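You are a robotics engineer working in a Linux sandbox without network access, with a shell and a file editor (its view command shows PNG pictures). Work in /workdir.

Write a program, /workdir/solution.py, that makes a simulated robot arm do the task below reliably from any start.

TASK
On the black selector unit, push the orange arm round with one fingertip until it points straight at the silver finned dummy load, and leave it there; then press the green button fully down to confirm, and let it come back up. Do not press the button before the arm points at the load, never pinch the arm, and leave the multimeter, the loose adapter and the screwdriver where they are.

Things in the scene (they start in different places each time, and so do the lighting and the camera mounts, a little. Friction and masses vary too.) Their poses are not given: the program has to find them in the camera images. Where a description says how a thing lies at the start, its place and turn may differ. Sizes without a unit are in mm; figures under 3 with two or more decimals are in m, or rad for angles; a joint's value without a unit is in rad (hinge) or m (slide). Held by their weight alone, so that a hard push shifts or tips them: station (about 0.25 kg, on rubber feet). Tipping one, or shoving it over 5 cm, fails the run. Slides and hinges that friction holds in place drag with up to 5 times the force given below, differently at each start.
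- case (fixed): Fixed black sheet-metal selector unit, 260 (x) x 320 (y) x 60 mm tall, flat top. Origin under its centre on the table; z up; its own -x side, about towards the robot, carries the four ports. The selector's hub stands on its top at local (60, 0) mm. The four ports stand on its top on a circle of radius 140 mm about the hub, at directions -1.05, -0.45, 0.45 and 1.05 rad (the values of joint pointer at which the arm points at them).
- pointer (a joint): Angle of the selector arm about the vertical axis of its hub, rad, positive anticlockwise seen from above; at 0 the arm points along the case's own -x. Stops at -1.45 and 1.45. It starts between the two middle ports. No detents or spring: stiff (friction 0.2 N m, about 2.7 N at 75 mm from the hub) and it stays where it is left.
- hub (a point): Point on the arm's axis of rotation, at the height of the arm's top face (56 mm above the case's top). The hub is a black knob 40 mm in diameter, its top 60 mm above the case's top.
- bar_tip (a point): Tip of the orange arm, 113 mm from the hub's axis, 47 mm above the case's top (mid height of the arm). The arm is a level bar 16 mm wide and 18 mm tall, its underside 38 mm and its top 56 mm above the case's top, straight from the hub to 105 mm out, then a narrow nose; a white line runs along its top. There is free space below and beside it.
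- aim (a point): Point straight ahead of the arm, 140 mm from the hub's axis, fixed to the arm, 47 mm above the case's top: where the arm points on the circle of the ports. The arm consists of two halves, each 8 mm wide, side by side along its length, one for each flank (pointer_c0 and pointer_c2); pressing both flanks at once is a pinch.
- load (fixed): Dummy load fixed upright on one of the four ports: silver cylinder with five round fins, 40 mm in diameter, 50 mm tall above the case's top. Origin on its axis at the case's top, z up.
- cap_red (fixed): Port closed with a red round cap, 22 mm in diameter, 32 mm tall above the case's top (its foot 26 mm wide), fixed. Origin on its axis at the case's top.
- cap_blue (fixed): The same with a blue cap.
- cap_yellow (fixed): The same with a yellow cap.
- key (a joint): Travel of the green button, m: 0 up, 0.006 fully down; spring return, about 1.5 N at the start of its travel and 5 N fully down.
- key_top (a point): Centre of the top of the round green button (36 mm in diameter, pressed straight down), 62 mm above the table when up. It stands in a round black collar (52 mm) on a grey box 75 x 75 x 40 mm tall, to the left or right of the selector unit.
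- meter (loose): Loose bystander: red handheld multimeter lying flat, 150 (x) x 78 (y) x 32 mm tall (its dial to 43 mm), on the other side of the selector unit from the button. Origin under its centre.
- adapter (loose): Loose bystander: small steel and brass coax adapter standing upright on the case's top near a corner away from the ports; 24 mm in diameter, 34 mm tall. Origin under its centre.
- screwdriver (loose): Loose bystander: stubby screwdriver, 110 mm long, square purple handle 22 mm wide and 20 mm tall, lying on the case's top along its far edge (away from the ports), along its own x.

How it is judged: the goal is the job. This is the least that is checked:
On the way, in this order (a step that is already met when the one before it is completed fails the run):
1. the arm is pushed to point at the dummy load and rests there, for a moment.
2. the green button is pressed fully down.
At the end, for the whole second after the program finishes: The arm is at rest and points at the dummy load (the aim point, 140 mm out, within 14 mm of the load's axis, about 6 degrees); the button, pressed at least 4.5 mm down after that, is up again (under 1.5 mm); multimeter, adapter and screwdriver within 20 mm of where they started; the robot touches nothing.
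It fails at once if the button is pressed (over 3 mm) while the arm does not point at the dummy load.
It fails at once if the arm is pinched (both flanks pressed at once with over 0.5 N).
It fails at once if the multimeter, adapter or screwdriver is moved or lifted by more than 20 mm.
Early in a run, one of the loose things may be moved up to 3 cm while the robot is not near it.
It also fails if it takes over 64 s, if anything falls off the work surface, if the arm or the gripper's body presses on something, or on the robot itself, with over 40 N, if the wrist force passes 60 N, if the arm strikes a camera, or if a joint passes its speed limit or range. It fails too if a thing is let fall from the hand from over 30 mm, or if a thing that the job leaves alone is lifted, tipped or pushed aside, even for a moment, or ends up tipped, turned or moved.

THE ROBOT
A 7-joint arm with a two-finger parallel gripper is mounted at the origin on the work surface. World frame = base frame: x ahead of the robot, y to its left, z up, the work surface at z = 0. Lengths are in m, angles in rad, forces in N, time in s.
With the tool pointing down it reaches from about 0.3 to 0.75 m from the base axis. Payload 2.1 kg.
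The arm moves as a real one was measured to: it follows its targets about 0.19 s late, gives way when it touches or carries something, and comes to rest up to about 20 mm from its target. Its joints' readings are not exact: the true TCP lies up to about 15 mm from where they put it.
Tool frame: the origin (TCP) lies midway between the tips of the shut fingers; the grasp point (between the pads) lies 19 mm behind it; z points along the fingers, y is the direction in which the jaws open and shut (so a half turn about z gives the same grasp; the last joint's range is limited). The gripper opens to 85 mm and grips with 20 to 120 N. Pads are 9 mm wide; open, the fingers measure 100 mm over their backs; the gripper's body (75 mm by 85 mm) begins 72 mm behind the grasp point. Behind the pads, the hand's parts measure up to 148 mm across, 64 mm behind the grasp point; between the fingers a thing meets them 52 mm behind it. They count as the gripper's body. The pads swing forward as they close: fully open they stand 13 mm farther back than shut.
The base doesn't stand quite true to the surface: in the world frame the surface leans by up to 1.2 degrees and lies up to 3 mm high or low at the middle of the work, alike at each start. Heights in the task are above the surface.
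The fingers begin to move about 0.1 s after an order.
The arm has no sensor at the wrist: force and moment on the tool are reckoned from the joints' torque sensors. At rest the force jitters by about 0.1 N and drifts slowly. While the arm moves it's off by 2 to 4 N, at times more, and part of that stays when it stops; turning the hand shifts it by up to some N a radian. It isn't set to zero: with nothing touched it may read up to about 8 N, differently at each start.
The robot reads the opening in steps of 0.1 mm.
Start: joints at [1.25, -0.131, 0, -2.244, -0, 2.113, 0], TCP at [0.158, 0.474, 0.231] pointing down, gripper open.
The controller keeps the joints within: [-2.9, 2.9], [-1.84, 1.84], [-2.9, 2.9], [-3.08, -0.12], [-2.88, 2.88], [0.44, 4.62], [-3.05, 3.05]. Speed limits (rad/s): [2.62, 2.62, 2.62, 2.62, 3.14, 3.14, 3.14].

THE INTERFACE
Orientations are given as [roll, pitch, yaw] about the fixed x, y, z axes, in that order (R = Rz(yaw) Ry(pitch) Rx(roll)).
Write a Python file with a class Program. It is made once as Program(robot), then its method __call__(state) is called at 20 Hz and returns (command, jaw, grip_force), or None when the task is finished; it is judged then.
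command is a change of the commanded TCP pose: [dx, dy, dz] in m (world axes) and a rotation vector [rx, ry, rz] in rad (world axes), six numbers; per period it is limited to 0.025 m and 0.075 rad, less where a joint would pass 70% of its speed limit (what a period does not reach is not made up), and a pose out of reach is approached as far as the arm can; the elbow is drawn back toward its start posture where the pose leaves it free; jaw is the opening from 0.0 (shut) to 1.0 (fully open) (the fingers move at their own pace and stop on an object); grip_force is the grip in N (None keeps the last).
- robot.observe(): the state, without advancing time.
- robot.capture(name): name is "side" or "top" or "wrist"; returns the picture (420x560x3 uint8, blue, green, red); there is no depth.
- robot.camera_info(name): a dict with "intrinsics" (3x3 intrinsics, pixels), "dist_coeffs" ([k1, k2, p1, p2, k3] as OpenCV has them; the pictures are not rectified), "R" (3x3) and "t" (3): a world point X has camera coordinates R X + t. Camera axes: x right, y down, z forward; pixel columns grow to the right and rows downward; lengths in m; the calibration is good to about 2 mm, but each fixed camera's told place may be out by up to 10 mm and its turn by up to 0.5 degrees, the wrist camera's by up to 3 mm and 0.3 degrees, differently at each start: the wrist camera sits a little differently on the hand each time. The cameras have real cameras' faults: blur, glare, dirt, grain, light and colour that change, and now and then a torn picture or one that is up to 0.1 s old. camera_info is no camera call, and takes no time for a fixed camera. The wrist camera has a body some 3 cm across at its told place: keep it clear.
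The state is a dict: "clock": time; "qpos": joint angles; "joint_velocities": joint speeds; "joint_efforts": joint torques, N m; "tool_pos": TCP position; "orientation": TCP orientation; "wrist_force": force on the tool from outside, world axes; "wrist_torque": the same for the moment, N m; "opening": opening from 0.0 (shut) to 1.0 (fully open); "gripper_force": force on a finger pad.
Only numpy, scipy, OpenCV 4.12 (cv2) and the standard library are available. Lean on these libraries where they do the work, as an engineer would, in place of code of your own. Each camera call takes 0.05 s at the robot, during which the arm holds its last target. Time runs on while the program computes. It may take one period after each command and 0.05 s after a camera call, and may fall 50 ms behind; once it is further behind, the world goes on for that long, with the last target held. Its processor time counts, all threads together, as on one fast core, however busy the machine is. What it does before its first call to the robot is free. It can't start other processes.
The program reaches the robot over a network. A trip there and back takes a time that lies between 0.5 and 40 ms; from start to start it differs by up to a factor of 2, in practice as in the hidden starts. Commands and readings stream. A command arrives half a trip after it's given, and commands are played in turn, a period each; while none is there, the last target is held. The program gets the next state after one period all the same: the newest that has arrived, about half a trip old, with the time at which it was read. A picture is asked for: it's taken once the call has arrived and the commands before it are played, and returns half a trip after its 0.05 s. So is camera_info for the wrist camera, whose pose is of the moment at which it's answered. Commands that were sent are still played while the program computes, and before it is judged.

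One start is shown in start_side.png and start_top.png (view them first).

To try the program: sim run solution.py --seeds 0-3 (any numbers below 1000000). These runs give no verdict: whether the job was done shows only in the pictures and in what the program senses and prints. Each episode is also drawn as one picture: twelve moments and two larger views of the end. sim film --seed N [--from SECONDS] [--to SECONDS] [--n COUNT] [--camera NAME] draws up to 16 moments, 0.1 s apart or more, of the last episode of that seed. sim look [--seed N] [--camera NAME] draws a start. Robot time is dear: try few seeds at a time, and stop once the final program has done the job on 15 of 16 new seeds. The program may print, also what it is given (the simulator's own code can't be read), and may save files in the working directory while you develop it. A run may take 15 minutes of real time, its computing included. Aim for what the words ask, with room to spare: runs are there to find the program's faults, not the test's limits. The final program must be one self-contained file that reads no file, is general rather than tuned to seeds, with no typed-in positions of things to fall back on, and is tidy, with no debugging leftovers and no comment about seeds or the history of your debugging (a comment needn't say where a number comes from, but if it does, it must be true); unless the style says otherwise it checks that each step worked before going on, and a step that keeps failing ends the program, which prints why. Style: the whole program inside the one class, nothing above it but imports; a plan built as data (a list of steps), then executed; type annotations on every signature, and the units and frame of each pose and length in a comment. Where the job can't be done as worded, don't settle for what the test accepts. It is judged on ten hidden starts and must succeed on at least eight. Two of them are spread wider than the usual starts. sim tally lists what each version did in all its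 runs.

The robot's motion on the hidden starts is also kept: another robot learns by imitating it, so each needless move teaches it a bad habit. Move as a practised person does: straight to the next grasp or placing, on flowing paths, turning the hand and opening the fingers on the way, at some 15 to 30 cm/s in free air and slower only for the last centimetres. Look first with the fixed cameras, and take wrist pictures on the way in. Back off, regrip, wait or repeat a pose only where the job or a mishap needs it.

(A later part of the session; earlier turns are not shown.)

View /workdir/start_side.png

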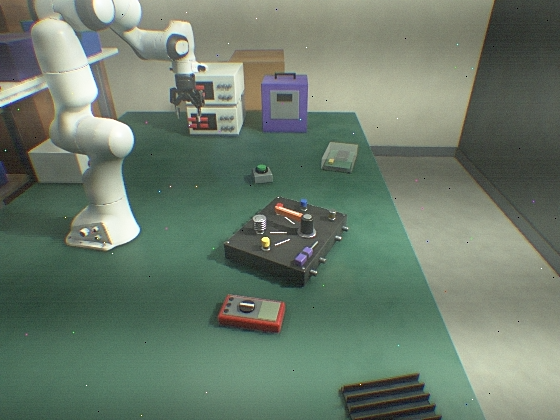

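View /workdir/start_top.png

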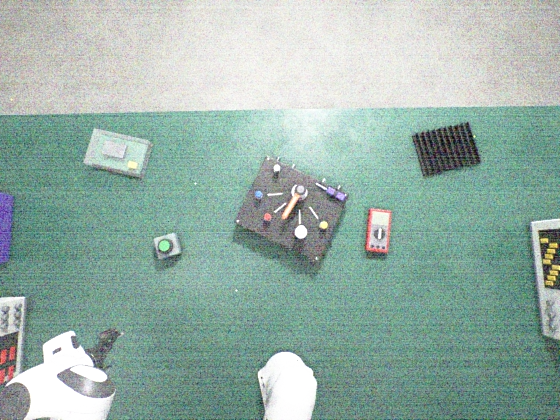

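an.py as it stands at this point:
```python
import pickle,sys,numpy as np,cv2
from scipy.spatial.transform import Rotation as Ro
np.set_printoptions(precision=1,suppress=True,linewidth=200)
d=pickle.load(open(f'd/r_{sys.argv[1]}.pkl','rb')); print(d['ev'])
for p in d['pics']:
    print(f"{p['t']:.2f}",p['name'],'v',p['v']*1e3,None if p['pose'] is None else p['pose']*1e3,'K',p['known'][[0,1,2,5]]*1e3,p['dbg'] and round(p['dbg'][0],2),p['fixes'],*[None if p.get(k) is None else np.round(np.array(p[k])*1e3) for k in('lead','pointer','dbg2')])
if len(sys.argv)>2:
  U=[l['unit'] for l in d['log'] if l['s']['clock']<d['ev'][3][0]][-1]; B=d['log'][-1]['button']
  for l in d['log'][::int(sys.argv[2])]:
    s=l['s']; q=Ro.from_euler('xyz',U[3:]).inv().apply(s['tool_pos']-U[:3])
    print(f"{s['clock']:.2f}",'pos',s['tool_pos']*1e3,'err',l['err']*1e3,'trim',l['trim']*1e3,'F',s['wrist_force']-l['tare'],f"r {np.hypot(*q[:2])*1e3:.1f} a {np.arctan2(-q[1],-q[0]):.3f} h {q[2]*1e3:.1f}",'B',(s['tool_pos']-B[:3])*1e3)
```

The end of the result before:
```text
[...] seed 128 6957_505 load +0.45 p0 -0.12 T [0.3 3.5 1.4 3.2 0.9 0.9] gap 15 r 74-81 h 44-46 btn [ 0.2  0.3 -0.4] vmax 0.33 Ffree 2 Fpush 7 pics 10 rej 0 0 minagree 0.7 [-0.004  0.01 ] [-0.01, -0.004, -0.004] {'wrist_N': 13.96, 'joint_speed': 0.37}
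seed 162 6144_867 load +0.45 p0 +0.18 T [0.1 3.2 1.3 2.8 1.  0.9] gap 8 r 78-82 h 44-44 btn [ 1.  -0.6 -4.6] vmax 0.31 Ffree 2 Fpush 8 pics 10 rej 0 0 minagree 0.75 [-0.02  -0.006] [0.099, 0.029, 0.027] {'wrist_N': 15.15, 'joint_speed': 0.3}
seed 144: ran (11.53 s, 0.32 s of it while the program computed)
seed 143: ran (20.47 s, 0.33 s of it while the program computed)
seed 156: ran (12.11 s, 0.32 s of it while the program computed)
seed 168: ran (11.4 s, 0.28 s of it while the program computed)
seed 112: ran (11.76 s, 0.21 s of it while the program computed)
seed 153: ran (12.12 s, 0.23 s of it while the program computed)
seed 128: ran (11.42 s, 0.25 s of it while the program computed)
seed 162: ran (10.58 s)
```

```bash
cd /workdir; python3 an.py 7024_1268; python3 an.py 5914_-899 3 | head -75| cut -c1-190;  python3 an.py 6558_-1507; python3 - <<'E'
import pickle,cv2,numpy as np
rows=[]
for tag,ks in [('7024_1268',[2,3,4,5]),('7024_1268',[6,7,8,9]),('5914_-899',[4,5,6,7]),('6558_-1507',[3,4,5,6])]:
    d=pickle.load(open(f'd/r_{tag}.pkl','rb'))
    rows.append(np.hstack([cv2.resize(d['pics'][k]['im'][110:300,170:420],None,fx=2,fy=2) for k in ks]))
cv2.imwrite('w.png',np.vstack(rows))
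E
```

View /workdir/w.png

```text
[(0.01, 'survey'), (0.39, 'reach the arm'), (3.72, 'push the arm'), (5.4, 'reach the button'), (6.71, 'reach the arm'), (9.14, 'push the arm'), (9.78, 'reach the button'), (11.13, 'reach the arm'), (13.07, 'push the arm'), (13.96, 'reach the button'), (17.06, 'press the button'), (18.26, 'release the button')]
2.55 unit v [ 210.6 -123.   -25. ] [708.7 131.4  67.3  -3.9 -13.4 484.5] K [707.1 132.6  66.3 484.9] 0.56 1 830.0 128.0 [  386.    73. 92000.]
2.81 unit v [153.5 -93.5  -5.8] [708.7 129.5  66.7  -3.5 -13.5 486.1] K [707.8 130.1  66.2 484.9] 0.55 2 730.0 126.0 [  326.    77. 92000.]
3.07 unit v [ 132.1 -143.8  -78.2] [706.2 127.5  64.3  -9.2  -7.9 485.7] K [704.7 129.3  65.5 486.5] 0.54 3 415.0 124.0 [  210.    81. 92000.]
4.08 unit v [ 16.8 -81.9  -8. ] [704.6 128.8  62.6 -14.   -1.1 496.7] K [704.7 128.8  63.3 486.9] 0.55 4 None 124.0 [  142.   136. 53000.]
4.39 unit v [-5.5 -2.1 -0.1] None K [704.7 128.8  63.3 486.9] 0.45 4 None 124.0 None
5.40 unit v [ 6.2 -6.  -0.3] None K [704.7 128.8  63.3 486.9] 0.44 4 None 124.0 None
5.96 unit v [ -2.7  20.9 117.1] None K [704.7 128.8  63.3 486.9] 0.44 4 None 124.0 None
6.17 unit v [-21.6  12.7 109.1] [703.5 128.4  64.5 -20.2 -12.7 485.4] K [703.7 128.2  63.5 485.5] 0.54 5 None 124.0 [   98.    82. 68000.]
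6.34 unit v [-27.1  88.9  58.6] [703.7 129.3  63.8 -25.1  -9.  485. ] K [704.  128.6  63.3 485.2] 0.53 6 None 124.0 [  113.   105. 91000.]
6.55 unit v [-55.8 249.2   7.3] None K [704.  128.6  63.3 485.2] 0.48 6 None 124.0 None
6.71 unit v [-80.4 280.6  -0.3] None K [704.  128.6  63.3 485.2] 0.48 6 None 124.0 None
7.02 unit v [  79.1 -242.8    1.9] None K [704.  128.6  63.3 485.2] 0.48 6 None 124.0 None
7.28 unit v [  35.3 -227.7   39.1] None K [704.  128.6  63.3 485.2] 0.42 6 None 124.0 None
7.54 unit v [-33.  -46.2  -6.7] [705.6 127.3  62.8 -20.7  -4.6 488.2] K [705.5 127.   63.1 486.2] 0.6 7 373.0 470.0 [  240.    89. 90000.]
9.25 unit v [  5.3  -0.4 -56.6] [703.3 129.6  62.8 -21.4  -6.2 490.9] K [703.3 129.4  63.  489.7] 0.53 8 None 470.0 [  130.   112. 47000.]
9.56 unit v [  9.9 -25.    6.1] [703.1 129.5  62.9 -20.6  -7.8 488.5] K [703.1 129.5  62.9 489.6] 0.52 9 None 470.0 [  146.   117. 27000.]
9.78 unit v [ 6.8 -8.1  5.2] [702.8 129.4  62.7 -20.9  -6.4 489.9] K [702.9 129.4  62.8 489.7] 0.5 10 None 470.0 [  161.   154. 18000.]
10.34 unit v [ -1.    3.9 120.9] None K [702.9 129.4  62.8 489.7] 0.46 10 None 470.0 None
10.50 unit v [-16.    6.2 111.9] None K [702.9 129.4  62.8 489.7] 0.46 10 None 470.0 None
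10.71 unit v [-32.6 119.2  60.5] None K [702.9 129.4  62.8 489.7] 0.44 10 None 470.0 None
10.92 unit v [-57.5 258.4  10.3] None K [702.9 129.4  62.8 489.7] 0.45 10 None 470.0 None
11.13 unit v [-88.7 290.3   7.8] None K [702.9 129.4  62.8 489.7] 0.42 10 None 470.0 None
11.74 unit v [  85.6 -263.4   45.8] None K [702.9 129.4  62.8 489.7] 0.43 10 None 470.0 None
12.00 unit v [  78.1 -121.7   32.4] None K [702.9 129.4  62.8 489.7] 0.46 10 None 470.0 None
12.31 unit v [ 50.  -81.8 -66.6] [703.  125.8  63.6 -28.  -11.4 482.9] K [702.7 126.3  63.1 484.3] 0.56 11 None 470.0 [   94.    75. 72000.]
12.57 unit v [   8.9    0.2 -124.5] [702.5 125.8  61.7 -27.3  -5.4 484. ] K [702.5 125.9  62.9 484.2] 0.63 12 -158.0 452.0 [  327.   107. 61000.]
13.19 unit v [  0.3  -3.9 -48.8] [701.9 126.7  62.4 -25.6  -8.8 482.3] K [701.9 126.7  62.6 483. ] 0.68 13 None 452.0 [  173.   161. 53000.]
13.50 unit v [-28.5  14.3 -25.7] [701.9 127.3  62.8 -25.1 -10.  485.3] K [701.9 127.2  62.7 483.4] 0.55 14 -182.0 458.0 [  221.   113. 49000.]
13.96 unit v [-4.5 -2.1 10.3] [702.3 127.9  62.1 -23.3  -6.2 485.6] K [702.3 127.6  62.5 484. ] 0.53 15 -11.0 456.0 [  242.   105. 38000.]
14.42 unit v [ 46.2 -11.8  89.2] [702.3 127.4  62.3 -23.9  -7.9 485.1] K [702.4 127.3  62.5 484.5] 0.51 16 None 456.0 [  177.   155. 61000.]
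14.63 unit v [ 12.7   0.6 102.8] [702.4 126.8  62.7 -24.2  -4.1 485.3] K [702.4 126.8  62.5 484.9] 0.53 17 -218.0 454.0 [  141.    80. 80000.]
15.74 button v [-86.2 196.1   1. ] [587.5 383.8  53.9   0.    0.   -0. ] K [587.2 379.3  61.6  -0. ] 0.56 1 None None None
16.00 button v [-48.5 187.7  12. ] [589.  380.3  62.7   0.   -0.   -0. ] K [589.  379.6  61.9   0.1] 0.91 2 None None None
16.31 button v [ -26.1  107.9 -111.3] [590.8 380.5  63.6  -0.1   0.2   0.1] K [590.6 381.   62.3   0.1] 0.69 3 None None None
[(0.0, 'survey'), (0.28, 'reach the arm'), (3.84, 'push the arm'), (5.46, 'reach the button'), (8.82, 'press the button'), (9.93, 'release the button')]
2.63 unit v [ 146.  -197.3  -15.4] [600.5 -85.4  68.4 -10.9 -10.1 424.7] K [599.1 -82.   68.1 428.6] 0.88 1 875.0 -102.0 [  703.    25. 92000.]
2.94 unit v [ 152.6 -194.     5. ] [598.6 -87.4  67.1 -12.2  -7.6 424.6] K [598.3 -87.   67.2 424.8] 0.92 2 749.0 -100.0 [  657.    26. 92000.]
3.19 unit v [  80.8 -146.6  -90.6] [596.2 -88.3  65.9 -17.   -8.1 424.4] K [595.6 -87.   66.8 425.1] 0.91 3 428.0 -98.0 [  650.    39. 92000.]
4.95 unit v [ 73.9 -70.1   0.5] [592.4 -88.   66.6 -13.5  -6.2 436.8] K [592.3 -87.9  66.6 426.7] 0.77 4 -2.0 580.0 [  737.   369. 34000.]
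5.25 unit v [ 57.3 -27.7  -0.4] [591.7 -89.1  66.1 -11.9  -1.9 427.4] K [591.7 -89.   66.5 427. ] 0.84 5 -4.0 910.0 [  761.   363. 33000.]
5.46 unit v [27.1 -9.7 -0.6] [591.7 -89.8  66.7 -11.4  -5.8 429.5] K [591.7 -89.7  66.6 428.3] 0.79 6 -2.0 1040.0 [  744.   337. 32000.]
6.01 unit v [  2.7  11.1 120.1] [591.4 -90.   66.7 -12.   -5.9 427.3] K [591.4 -89.9  66.6 427.3] 0.81 7 -6.0 1094.0 [  757.   356. 43000.]
7.62 button v [-42.9 223.3  14.6] None K [495.7 290.7  68.6   0. ] None 0 None None None
7.87 button v [ -3.2 206.9  -8.4] None K [495.7 290.7  68.6   0. ] None 0 None None None
8.12 button v [ -2.4 147.7 -89.4] [502.6 294.5  65.5  -0.   -0.    0. ] K [502.6 293.3  67.4  -0. ] 0.96 1 None None None
8.38 button v [  32.1   36.6 -146.4] [503.3 295.9  64.    0.   -0.   -0. ] K [503.  295.2  66.1   0. ] 0.92 2 None None None
0.23 pos [157.  472.4 226.5] err [-0. -0. -0.  0.] trim [-0. -0. -0.  0.] F [-0.  -0.1 -0. ] r 708.5 a -1.341 h 169.0 B [-346.1  177.2  160.4]
0.38 pos [157.  472.4 226.5] err [ 0.  0.  0. -0.] trim [-0.  0.  0.  0.] F [ 0.  -0.  -0.2] r 708.5 a -1.341 h 169.0 B [-346.1  177.2  160.4]
0.53 pos [158.1 471.3 225.8] err [-0.1 -0.4  0.6 -1. ] trim [-0. -0.  0. -0.] F [-0.3  0.4 -0. ] r 706.9 a -1.342 h 168.3 B [-345.   176.1  159.6]
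0.68 pos [166.2 462.8 222.1] err [-0.5 -3.5  3.5 -5. ] trim [-0.1 -0.7  0.4 -1. ] F [-1.   0.1 -0.4] r 695.2 a -1.343 h 164.4 B [-336.8  167.6  155.9]
0.83 pos [183.5 441.6 218.6] err [-2.8 -5.3  5.4 -3.1] trim [-0.6 -2.   1.2 -1.9] F [ 0.9 -0.7 -0.6] r 668.0 a -1.345 h 160.6 B [-319.5  146.4  152.5]
0.98 pos [208.4 408.7 217.5] err [-5.8 -5.4  4.3 -3.6] trim [-1.9 -3.5  1.9 -2.6] F [ 1.2 -1.8 -0.7] r 626.7 a -1.344 h 159.0 B [-294.6  113.5  151.4]
1.13 pos [233.5 370.5 217.6] err [-7.8 -2.3  1.9 -2.4] trim [-3.9 -4.4  2.3 -3.2] F [-0.1 -1.3  0.3] r 581.2 a -1.338 h 158.5 B [-269.6   75.3  151.5]
1.28 pos [255.1 332.2 217.1] err [-6.4  1.1  0.  -1.5] trim [-5.8 -4.4  2.4 -3.6] F [ 0.8 -1.   0.4] r 537.7 a -1.326 h 157.4 B [-247.9   37.   150.9]
1.43 pos [274.8 295.  215.5] err [-2.9  3.2 -0.8 -1.6] trim [-7.  -3.7  2.3 -3.9] F [-0.1 -0.8  0. ] r 496.4 a -1.311 h 155.3 B [-228.3   -0.2  149.4]
1.58 pos [294.4 258.8 213.4] err [ 0.5  4.4 -1.  -1.7] trim [-7.1 -2.6  2.2 -4.3] F [ 0.  -0.3 -0.2] r 456.1 a -1.293 h 152.8 B [-208.7  -36.4  147.3]
1.73 pos [314.6 223.3 211.4] err [ 3.4  5.  -1.3  1.7] trim [-6.4 -1.3  2.  -4.3] F [-0.2 -0.8 -0.9] r 416.1 a -1.275 h 150.2 B [-188.5  -71.9  145.2]
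1.88 pos [335.7 189.  209.5] err [ 5.3  4.3 -1.9  9. ] trim [-5.1 -0.1  1.7 -2.9] F [ 0.6 -0.6  0.1] r 376.5 a -1.257 h 147.8 B [-167.3 -106.2  143.4]
2.03 pos [356.1 155.5 208.3] err [ 8.1  2.8 -3.  17.2] trim [-3.2  0.8  1.3  0.4] F [ 0.  -1.   0.8] r 338.2 a -1.234 h 146.2 B [-147.  -139.7  142.2]
2.18 pos [375.4 122.2 205.4] err [11.9  1.  -2.4 18. ] trim [-0.3  1.2  0.9  4.5] F [-0.1 -0.7  0.9] r 300.9 a -1.204 h 142.7 B [-127.6 -173.   139.2]
2.33 pos [397.6  89.  203. ] err [12.7 -0.8 -2.5 13.7] trim [3.1 1.2 0.6 8. ] F [-1.8 -1.3 -0.3] r 262.0 a -1.173 h 139.9 B [-105.4 -206.2  136.9]
2.48 pos [421.8  54.9 201.1] err [10.6 -0.1 -2.8  6.1] trim [ 6.2  1.   0.2 10. ] F [ 0.3 -1.5  0.6] r 221.3 a -1.133 h 137.4 B [ -81.2 -240.3  135. ]
2.73 pos [457.4   6.  197.1] err [ 7.7 -0.8 -2.1 -5.7] trim [ 9.9  1.1 -0.5  9.4] F [ 0.5 -1.5 -0.3] r 163.2 a -1.047 h 132.7 B [ -45.6 -289.2  131. ]
2.94 pos [481.8 -23.5 195.2] err [  3.2  -2.3  -1.7 -11.4] trim [11.7  0.4 -0.8  6.6] F [-1.1  1.4 -0.2] r 126.6 a -0.968 h 130.3 B [ -21.2 -318.7  129.1]
3.09 pos [501.1 -54.  192.6] err [ 3.4 -4.6 -1.   5.9] trim [13.1 -1.6 -0.9  7.3] F [ 0.6 -0.5  0.7] r 95.8 a -0.798 h 127.2 B [  -1.9 -349.2  126.5]
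3.29 pos [515.1 -80.2 173.5] err [ 0.6 -0.8 -2.1  4.4] trim [13.7 -2.3 -1.4  8.6] F [-0.7 -0.9  0.1] r 76.0 a -0.542 h 107.7 B [  12.1 -375.4  107.3]
3.44 pos [519.2 -85.3 153.9] err [-2.8  2.5 -0.8  2.2] trim [13.3 -1.9 -1.3  9.4] F [ 0.3 -0.6  0.3] r 71.7 a -0.478 h 88.1 B [  16.1 -380.5   87.8]
3.59 pos [521.4 -84.8 136.5] err [-7.4  1.5  0.5  0.5] trim [11.5 -1.4 -1.3  9.7] F [ 1.2  0.4 -0.1] r 69.7 a -0.490 h 70.6 B [  18.3 -380.    70.3]
3.74 pos [521.3 -83.7 123.3] err [-7.6  0.4  1.3 -1.4] trim [ 9.4 -1.2 -1.1  9.5] F [ 0.3  1.3 -0.1] r 70.0 a -0.507 h 57.4 B [  18.3 -378.9   57.1]
3.89 pos [519.8 -83.8 114.6] err [-6.1  0.4  1.1 -1.7] trim [ 7.6 -1.1 -0.9  9.1] F [-0.1 -0.6 -0. ] r 71.6 a -0.505 h 48.8 B [  16.7 -379.    48.4]
4.04 pos [518.  -85.2 110.5] err [ -4.3   1.6   0.3 -32.7] trim [ 6.3 -1.1 -0.8  5.5] F [ 0.2  0.8 -0.1] r 73.4 a -0.484 h 44.7 B [  14.9 -380.4   44.4]
4.19 pos [516.8 -94.2 110.1] err [ -2.7  -0.5   0.9 -14.4] trim [ 5.4 -1.5 -0.7 -0. ] F [ 0.3  1.1 -0.4] r 74.6 a -0.362 h 44.2 B [  13.7 -389.4   43.9]
4.34 pos [ 516.7 -101.6  110.2] err [-0.2 -6.4  0.9  2.4] trim [ 5.2 -3.1 -0.6 -0.4] F [ 0.7  6.7 -0.5] r 75.6 a -0.265 h 44.3 B [  13.6 -396.8   44.1]
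4.49 pos [ 517.8 -109.3  110.4] err [  3.3 -11.3   0.9   6.3] trim [ 6.3 -6.4 -0.5  0.8] F [-1.6  6.1 -0. ] r 76.1 a -0.162 h 44.3 B [  14.8 -404.5   44.2]
4.64 pos [ 522.7 -122.5  110.5] err [ 5.1 -9.9  0.9  7.8] trim [ 8.6 -9.6 -0.3  2.5] F [-0.9  7.4 -0.7] r 76.2 a 0.023 h 44.3 B [  19.6 -417.7   44.4]
4.79 pos [ 531.  -136.3  110.6] err [ 5.2 -6.6  1.   7.7] trim [ 11.5 -11.6  -0.2   4.3] F [-2.1  7.8  0.4] r 76.4 a 0.235 h 44.2 B [  28.  -431.5   44.5]
5.00 pos [ 545.9 -151.5  110.7] err [ 4.7 -3.3  1.2 15. ] trim [ 15.1 -12.5   0.    7.3] F [-3.3  8.3 -0. ] r 76.9 a 0.512 h 44.0 B [  42.8 -446.7   44.6]
5.15 pos [ 555.8 -158.   110.7] err [  1.2  -0.5   1.3 -17.1] trim [ 16.7 -12.5   0.2   9.7] F [-4.2  8.4  1.3] r 77.3 a 0.666 h 43.9 B [  52.7 -453.2   44.6]
5.35 pos [ 566.4 -163.   110.7] err [-0.1 -1.5  1.4 20. ] trim [ 17.5 -12.8   0.5  15.5] F [-4.2  7.7  1. ] r 77.7 a 0.817 h 43.7 B [  63.3 -458.2   44.5]
5.56 pos [ 571.7 -164.8  110.6] err [ -3.1   0.7   1.1 -25.7] trim [ 9.4 -2.8 -0.5 12.5] F [-4.4  7.7  1.4] r 78.0 a 0.890 h 43.6 B [  68.7 -460.    44.5]
5.71 pos [ 571.8 -164.5  110.7] err [ -3.4   0.5   1.2 -25.1] trim [ 7.4 -1.1 -0.7  1.2] F [-3.2  4.3 -0.8] r 77.7 a 0.890 h 43.7 B [  68.8 -459.7   44.6]
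5.86 pos [ 571.9 -163.6  114.7] err [-10.9   0.5   8.7 -15.5] trim [ 5.1 -0.8  0.2 -3.7] F [-1.2  3.2 -2. ] r 76.8 a 0.889 h 47.7 B [  68.9 -458.8   48.6]
6.06 pos [ 572.  -161.5  135.6] err [-12.3  -1.5  11.3  -7.6] trim [ 0.6 -1.   2.4 -6.7] F [ 0.7  2.2 -0.8] r 74.9 a 0.886 h 68.6 B [  69.  -456.7   69.5]
6.21 pos [ 570.1 -159.2  154.5] err [-10.4  -3.5   2.8  -3.6] trim [-2.4 -1.8  3.5 -7.8] F [-0.3  0.9  0.1] r 73.3 a 0.856 h 87.5 B [  67.  -454.4   88.3]
6.36 pos [ 566.7 -146.6  167. ] err [-9.1 -1.4  0.9  0.3] trim [-5.  -2.3  3.8 -8. ] F [-0.3  0.3  0.9] r 62.6 a 0.749 h 100.2 B [  63.6 -441.8  100.8]
6.51 pos [ 561.2 -118.1  171.9] err [-7.7 -0.9  0.7  1.7] trim [-7.2 -2.5  3.9 -7.7] F [ 0.2 -0.1  1.4] r 41.6 a 0.355 h 105.3 B [  58.2 -413.3  105.7]
6.66 pos [553.4 -75.1 173.7] err [-5.6 -3.3  1.6 -0.9] trim [-8.9 -3.1  4.1 -7.7] F [ 0.2  0.3 -0.8] r 39.7 a -0.779 h 107.6 B [  50.3 -370.3  107.5]
6.81 pos [543.7 -29.1 175.2] err [-1.8 -7.9  1.2 -4.1] trim [-9.8 -4.9  4.3 -8.4] F [ 0.3  0.2 -1. ] r 75.9 a -1.332 h 109.6 B [  40.6 -324.3  109. ]
6.96 pos [533.4  13.2 176.4] err [ 2.6 -8.5  0.1 -4.7] trim [-9.4 -7.2  4.4 -9.4] F [-0.   0.2  1.1] r 116.9 a -1.488 h 111.3 B [  30.4 -282.   110.3]
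7.11 pos [524.3  52.2 177.3] err [ 5.9 -5.8 -0.7 -3.7] trim [ -8.1  -9.1   4.3 -10.3] F [-0.   0.6  0.7] r 155.7 a -1.559 h 112.6 B [  21.2 -243.   111.1]
7.26 pos [516.9  90.6 177.7] err [ 7.4 -2.7 -1.1 -2.2] trim [ -6.2 -10.1   4.1 -11. ] F [ 0.6  0.6 -0.1] r 193.9 a -1.609 h 113.4 B [  13.9 -204.6  111.6]
7.41 pos [508.7 128.9 177.8] err [ 9.7  0.4 -1.2 -1.3] trim [ -3.9 -10.2   4.  -11.3] F [ 0.7 -0.  -0.1] r 232.5 a -1.639 h 113.9 B [   5.7 -166.3  111.6]
7.62 pos [497.1 177.3 179.4] err [13.9  4.4 -2.9 -0.9] trim [  1.   -9.    3.5 -11.6] F [-0.  -0.1 -0.4] r 282.0 a -1.661 h 116.1 B [  -5.9 -117.8  113.3]
7.77 pos [493.9 206.2 181. ] err [12.7  6.5 -4.4 -0.3] trim [  4.5  -7.3   2.9 -11.9] F [-0.2  0.9  0.9] r 310.3 a -1.683 h 117.9 B [ -9.1 -89.  114.8]
7.97 pos [492.8 245.7 177.9] err [ 7.9  9.5 -4.7  0.4] trim [  7.8  -3.8   2.  -11.6] F [-0.6  0.6 -0.6] r 348.4 a -1.715 h 115.2 B [-10.3 -49.5 111.7]
8.17 pos [491.8 275.7 162.2] err [ 4.8  7.8 -4.3  0.9] trim [  9.9  -0.6   1.1 -11.3] F [-1.5  0.5 -0.4] r 377.7 a -1.734 h 99.8 B [-11.2 -19.5  96. ]
8.38 pos [495.5 288.6 134.7] err [ 1.4  2.6 -3.4  1.1] trim [ 10.9   1.    0.3 -11. ] F [ 0.2 -0.4  0.3] r 389.5 a -1.751 h 72.4 B [-7.6 -6.6 68.6]
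8.53 pos [500.1 290.5 114.7] err [ 1.5  2.4 -0.   2.8] trim [ 11.5   1.7   0.1 -10.5] F [-0.3  0.1  0.3] r 390.5 a -1.764 h 52.3 B [-2.9 -4.7 48.6]
8.68 pos [503.4 291.8  97.7] err [-0.6  2.8  0.4  4. ] trim [11.4  2.3  0.4 -9.7] F [ 0.  -0.7 -0.3] r 391.2 a -1.772 h 35.3 B [ 0.3 -3.4 31.6]
8.82 pos [504.2 293.8  85.5] err [-1.3  1.3  1.5  3.5] trim [11.1  2.8  0.5 -8.8] F [-0.1  0.1  0.2] r 393.1 a -1.775 h 23.1 B [ 1.2 -1.4 19.3]
8.97 pos [504.4 295.2  78.5] err [-1.4 -0.1  0.9  2.1] trim [10.7  2.9  0.5 -8.2] F [ 0.1 -0.4 -0.4] r 394.5 a -1.776 h 16.1 B [ 1.4  0.  12.3]
9.12 pos [504.8 295.8  74.4] err [-1.8 -0.6  0.1  1.1] trim [10.3  2.8  0.5 -7.9] F [ 0.7 -0.9 -0.2] r 395.0 a -1.778 h 12.1 B [1.8 0.6 8.3]
9.28 pos [505.4 295.9  70.5] err [-2.3 -0.7 -1.2  0.8] trim [ 9.7  2.6  0.5 -7.8] F [ 0.3 -1.1 -1. ] r 395.1 a -1.779 h 8.1 B [2.3 0.7 4.3]
9.43 pos [505.7 295.9  66.1] err [-2.7 -0.7 -2.1  0.5] trim [ 9.   2.4  0.5 -7.6] F [-0.7 -1.1  1. ] r 395.0 a -1.780 h 3.7 B [ 2.7  0.7 -0.1]
9.57 pos [505.7 295.9  63.6] err [-2.7 -0.7 -4.9 -0.3] trim [ 8.3  2.2  0.5 -7.6] F [-1.2 -1.6  3.2] r 395.1 a -1.780 h 1.2 B [ 2.7  0.7 -2.5]
9.72 pos [505.8 296.   61.6] err [-2.8 -0.8 -8.1 -1.2] trim [ 7.6  2.   0.5 -7.8] F [-2.6 -2.3 10.6] r 395.1 a -1.780 h -0.8 B [ 2.8  0.8 -4.6]
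9.88 pos [505.8 296.   61.5] err [ -2.8  -0.8 -13.2  -2.2] trim [ 6.8  1.8  0.5 -8.2] F [-3.9 -2.9 12.4] r 395.1 a -1.780 h -0.9 B [ 2.8  0.8 -4.7]
10.03 pos [505.9 296.   61.5] err [-0.1 -0.   1.5 -0.6] trim [10.3  2.5 -2.  -9.4] F [-4.5 -3.4 14. ] r 395.1 a -1.780 h -0.9 B [ 2.9  0.8 -4.7]
10.18 pos [507.7 296.3  63.1] err [-1.9 -0.3  0.2 -0.3] trim [10.9  2.6  0.5 -9.3] F [-2.7 -2.2  4.1] r 395.1 a -1.785 h 0.7 B [ 4.7  1.1 -3.1]
[(0.01, 'survey'), (0.42, 'reach the arm'), (4.27, 'push the arm'), (6.0, 'reach the button'), (8.7, 'press the button'), (9.85, 'release the button')]
3.09 unit v [ 174.4 -172.3  -22.6] [ 662.1 -154.2   65.    -8.5  -21.  -709.3] K [ 661.8 -154.9   62.5 -710.7] 0.89 1 None -130.0 [0. 0. 0.]
3.35 unit v [ 140.9 -149.2   -6.5] [ 659.5 -154.1   67.8  -21.3  -40.1 -709.2] K [ 659.9 -155.2   65.5 -710.2] 0.92 2 123.0 -120.0 [  704.   264. 28000.]
3.67 unit v [ 46.8 -83.1 -98.2] [ 657.8 -155.6   65.8  -22.   -29.4 -707.5] K [ 657.6 -155.4   65.7 -707.4] 0.91 3 202.0 -118.0 [  727.    75. 83000.]
5.38 unit v [ -39.2 -121.9    5. ] [ 657.  -150.8   65.6  -19.   -24.7 -702.4] K [ 657.  -150.7   65.5 -706.2] 0.73 4 8.0 596.0 [  747.   336. 34000.]
5.69 unit v [ -8.5 -40.2   5.7] [ 655.7 -150.6   64.6  -18.6  -21.2 -699.1] K [ 655.8 -150.8   65.  -704.4] 0.89 5 7.0 922.0 [  771.   329. 34000.]
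6.00 unit v [ -4.3 -22.8   5.6] [ 655.3 -150.5   64.4  -19.2  -22.4 -705. ] K [ 655.4 -150.6   64.8 -705. ] 0.78 6 4.0 1048.0 [  790.   296. 30000.]
6.57 unit v [  9.2  22.4 126.1] [ 655.9 -150.6   65.7  -20.3  -21.4 -706. ] K [ 655.8 -150.7   64.8 -705.4] 0.79 7 170.0 1082.0 [  761.   130. 73000.]
7.47 button v [-101.8 -227.    16.7] [ 495.7 -402.    76.8   -0.    -0.     0. ] K [ 497.2 -401.8   71.8   -0. ] 0.67 1 None None None
7.74 button v [ -46.8 -194.8   -2.4] [ 493.9 -405.    71.5    0.     0.    -0. ] K [ 494.3 -403.8   71.5   -0.3] 0.61 2 None None None
8.00 button v [ -49.9 -131.   -85.2] [ 492.6 -402.7   69.6    0.2   -0.    -0.3] K [ 492.8 -402.1   71.1   -0.4] 0.73 3 None None None
```

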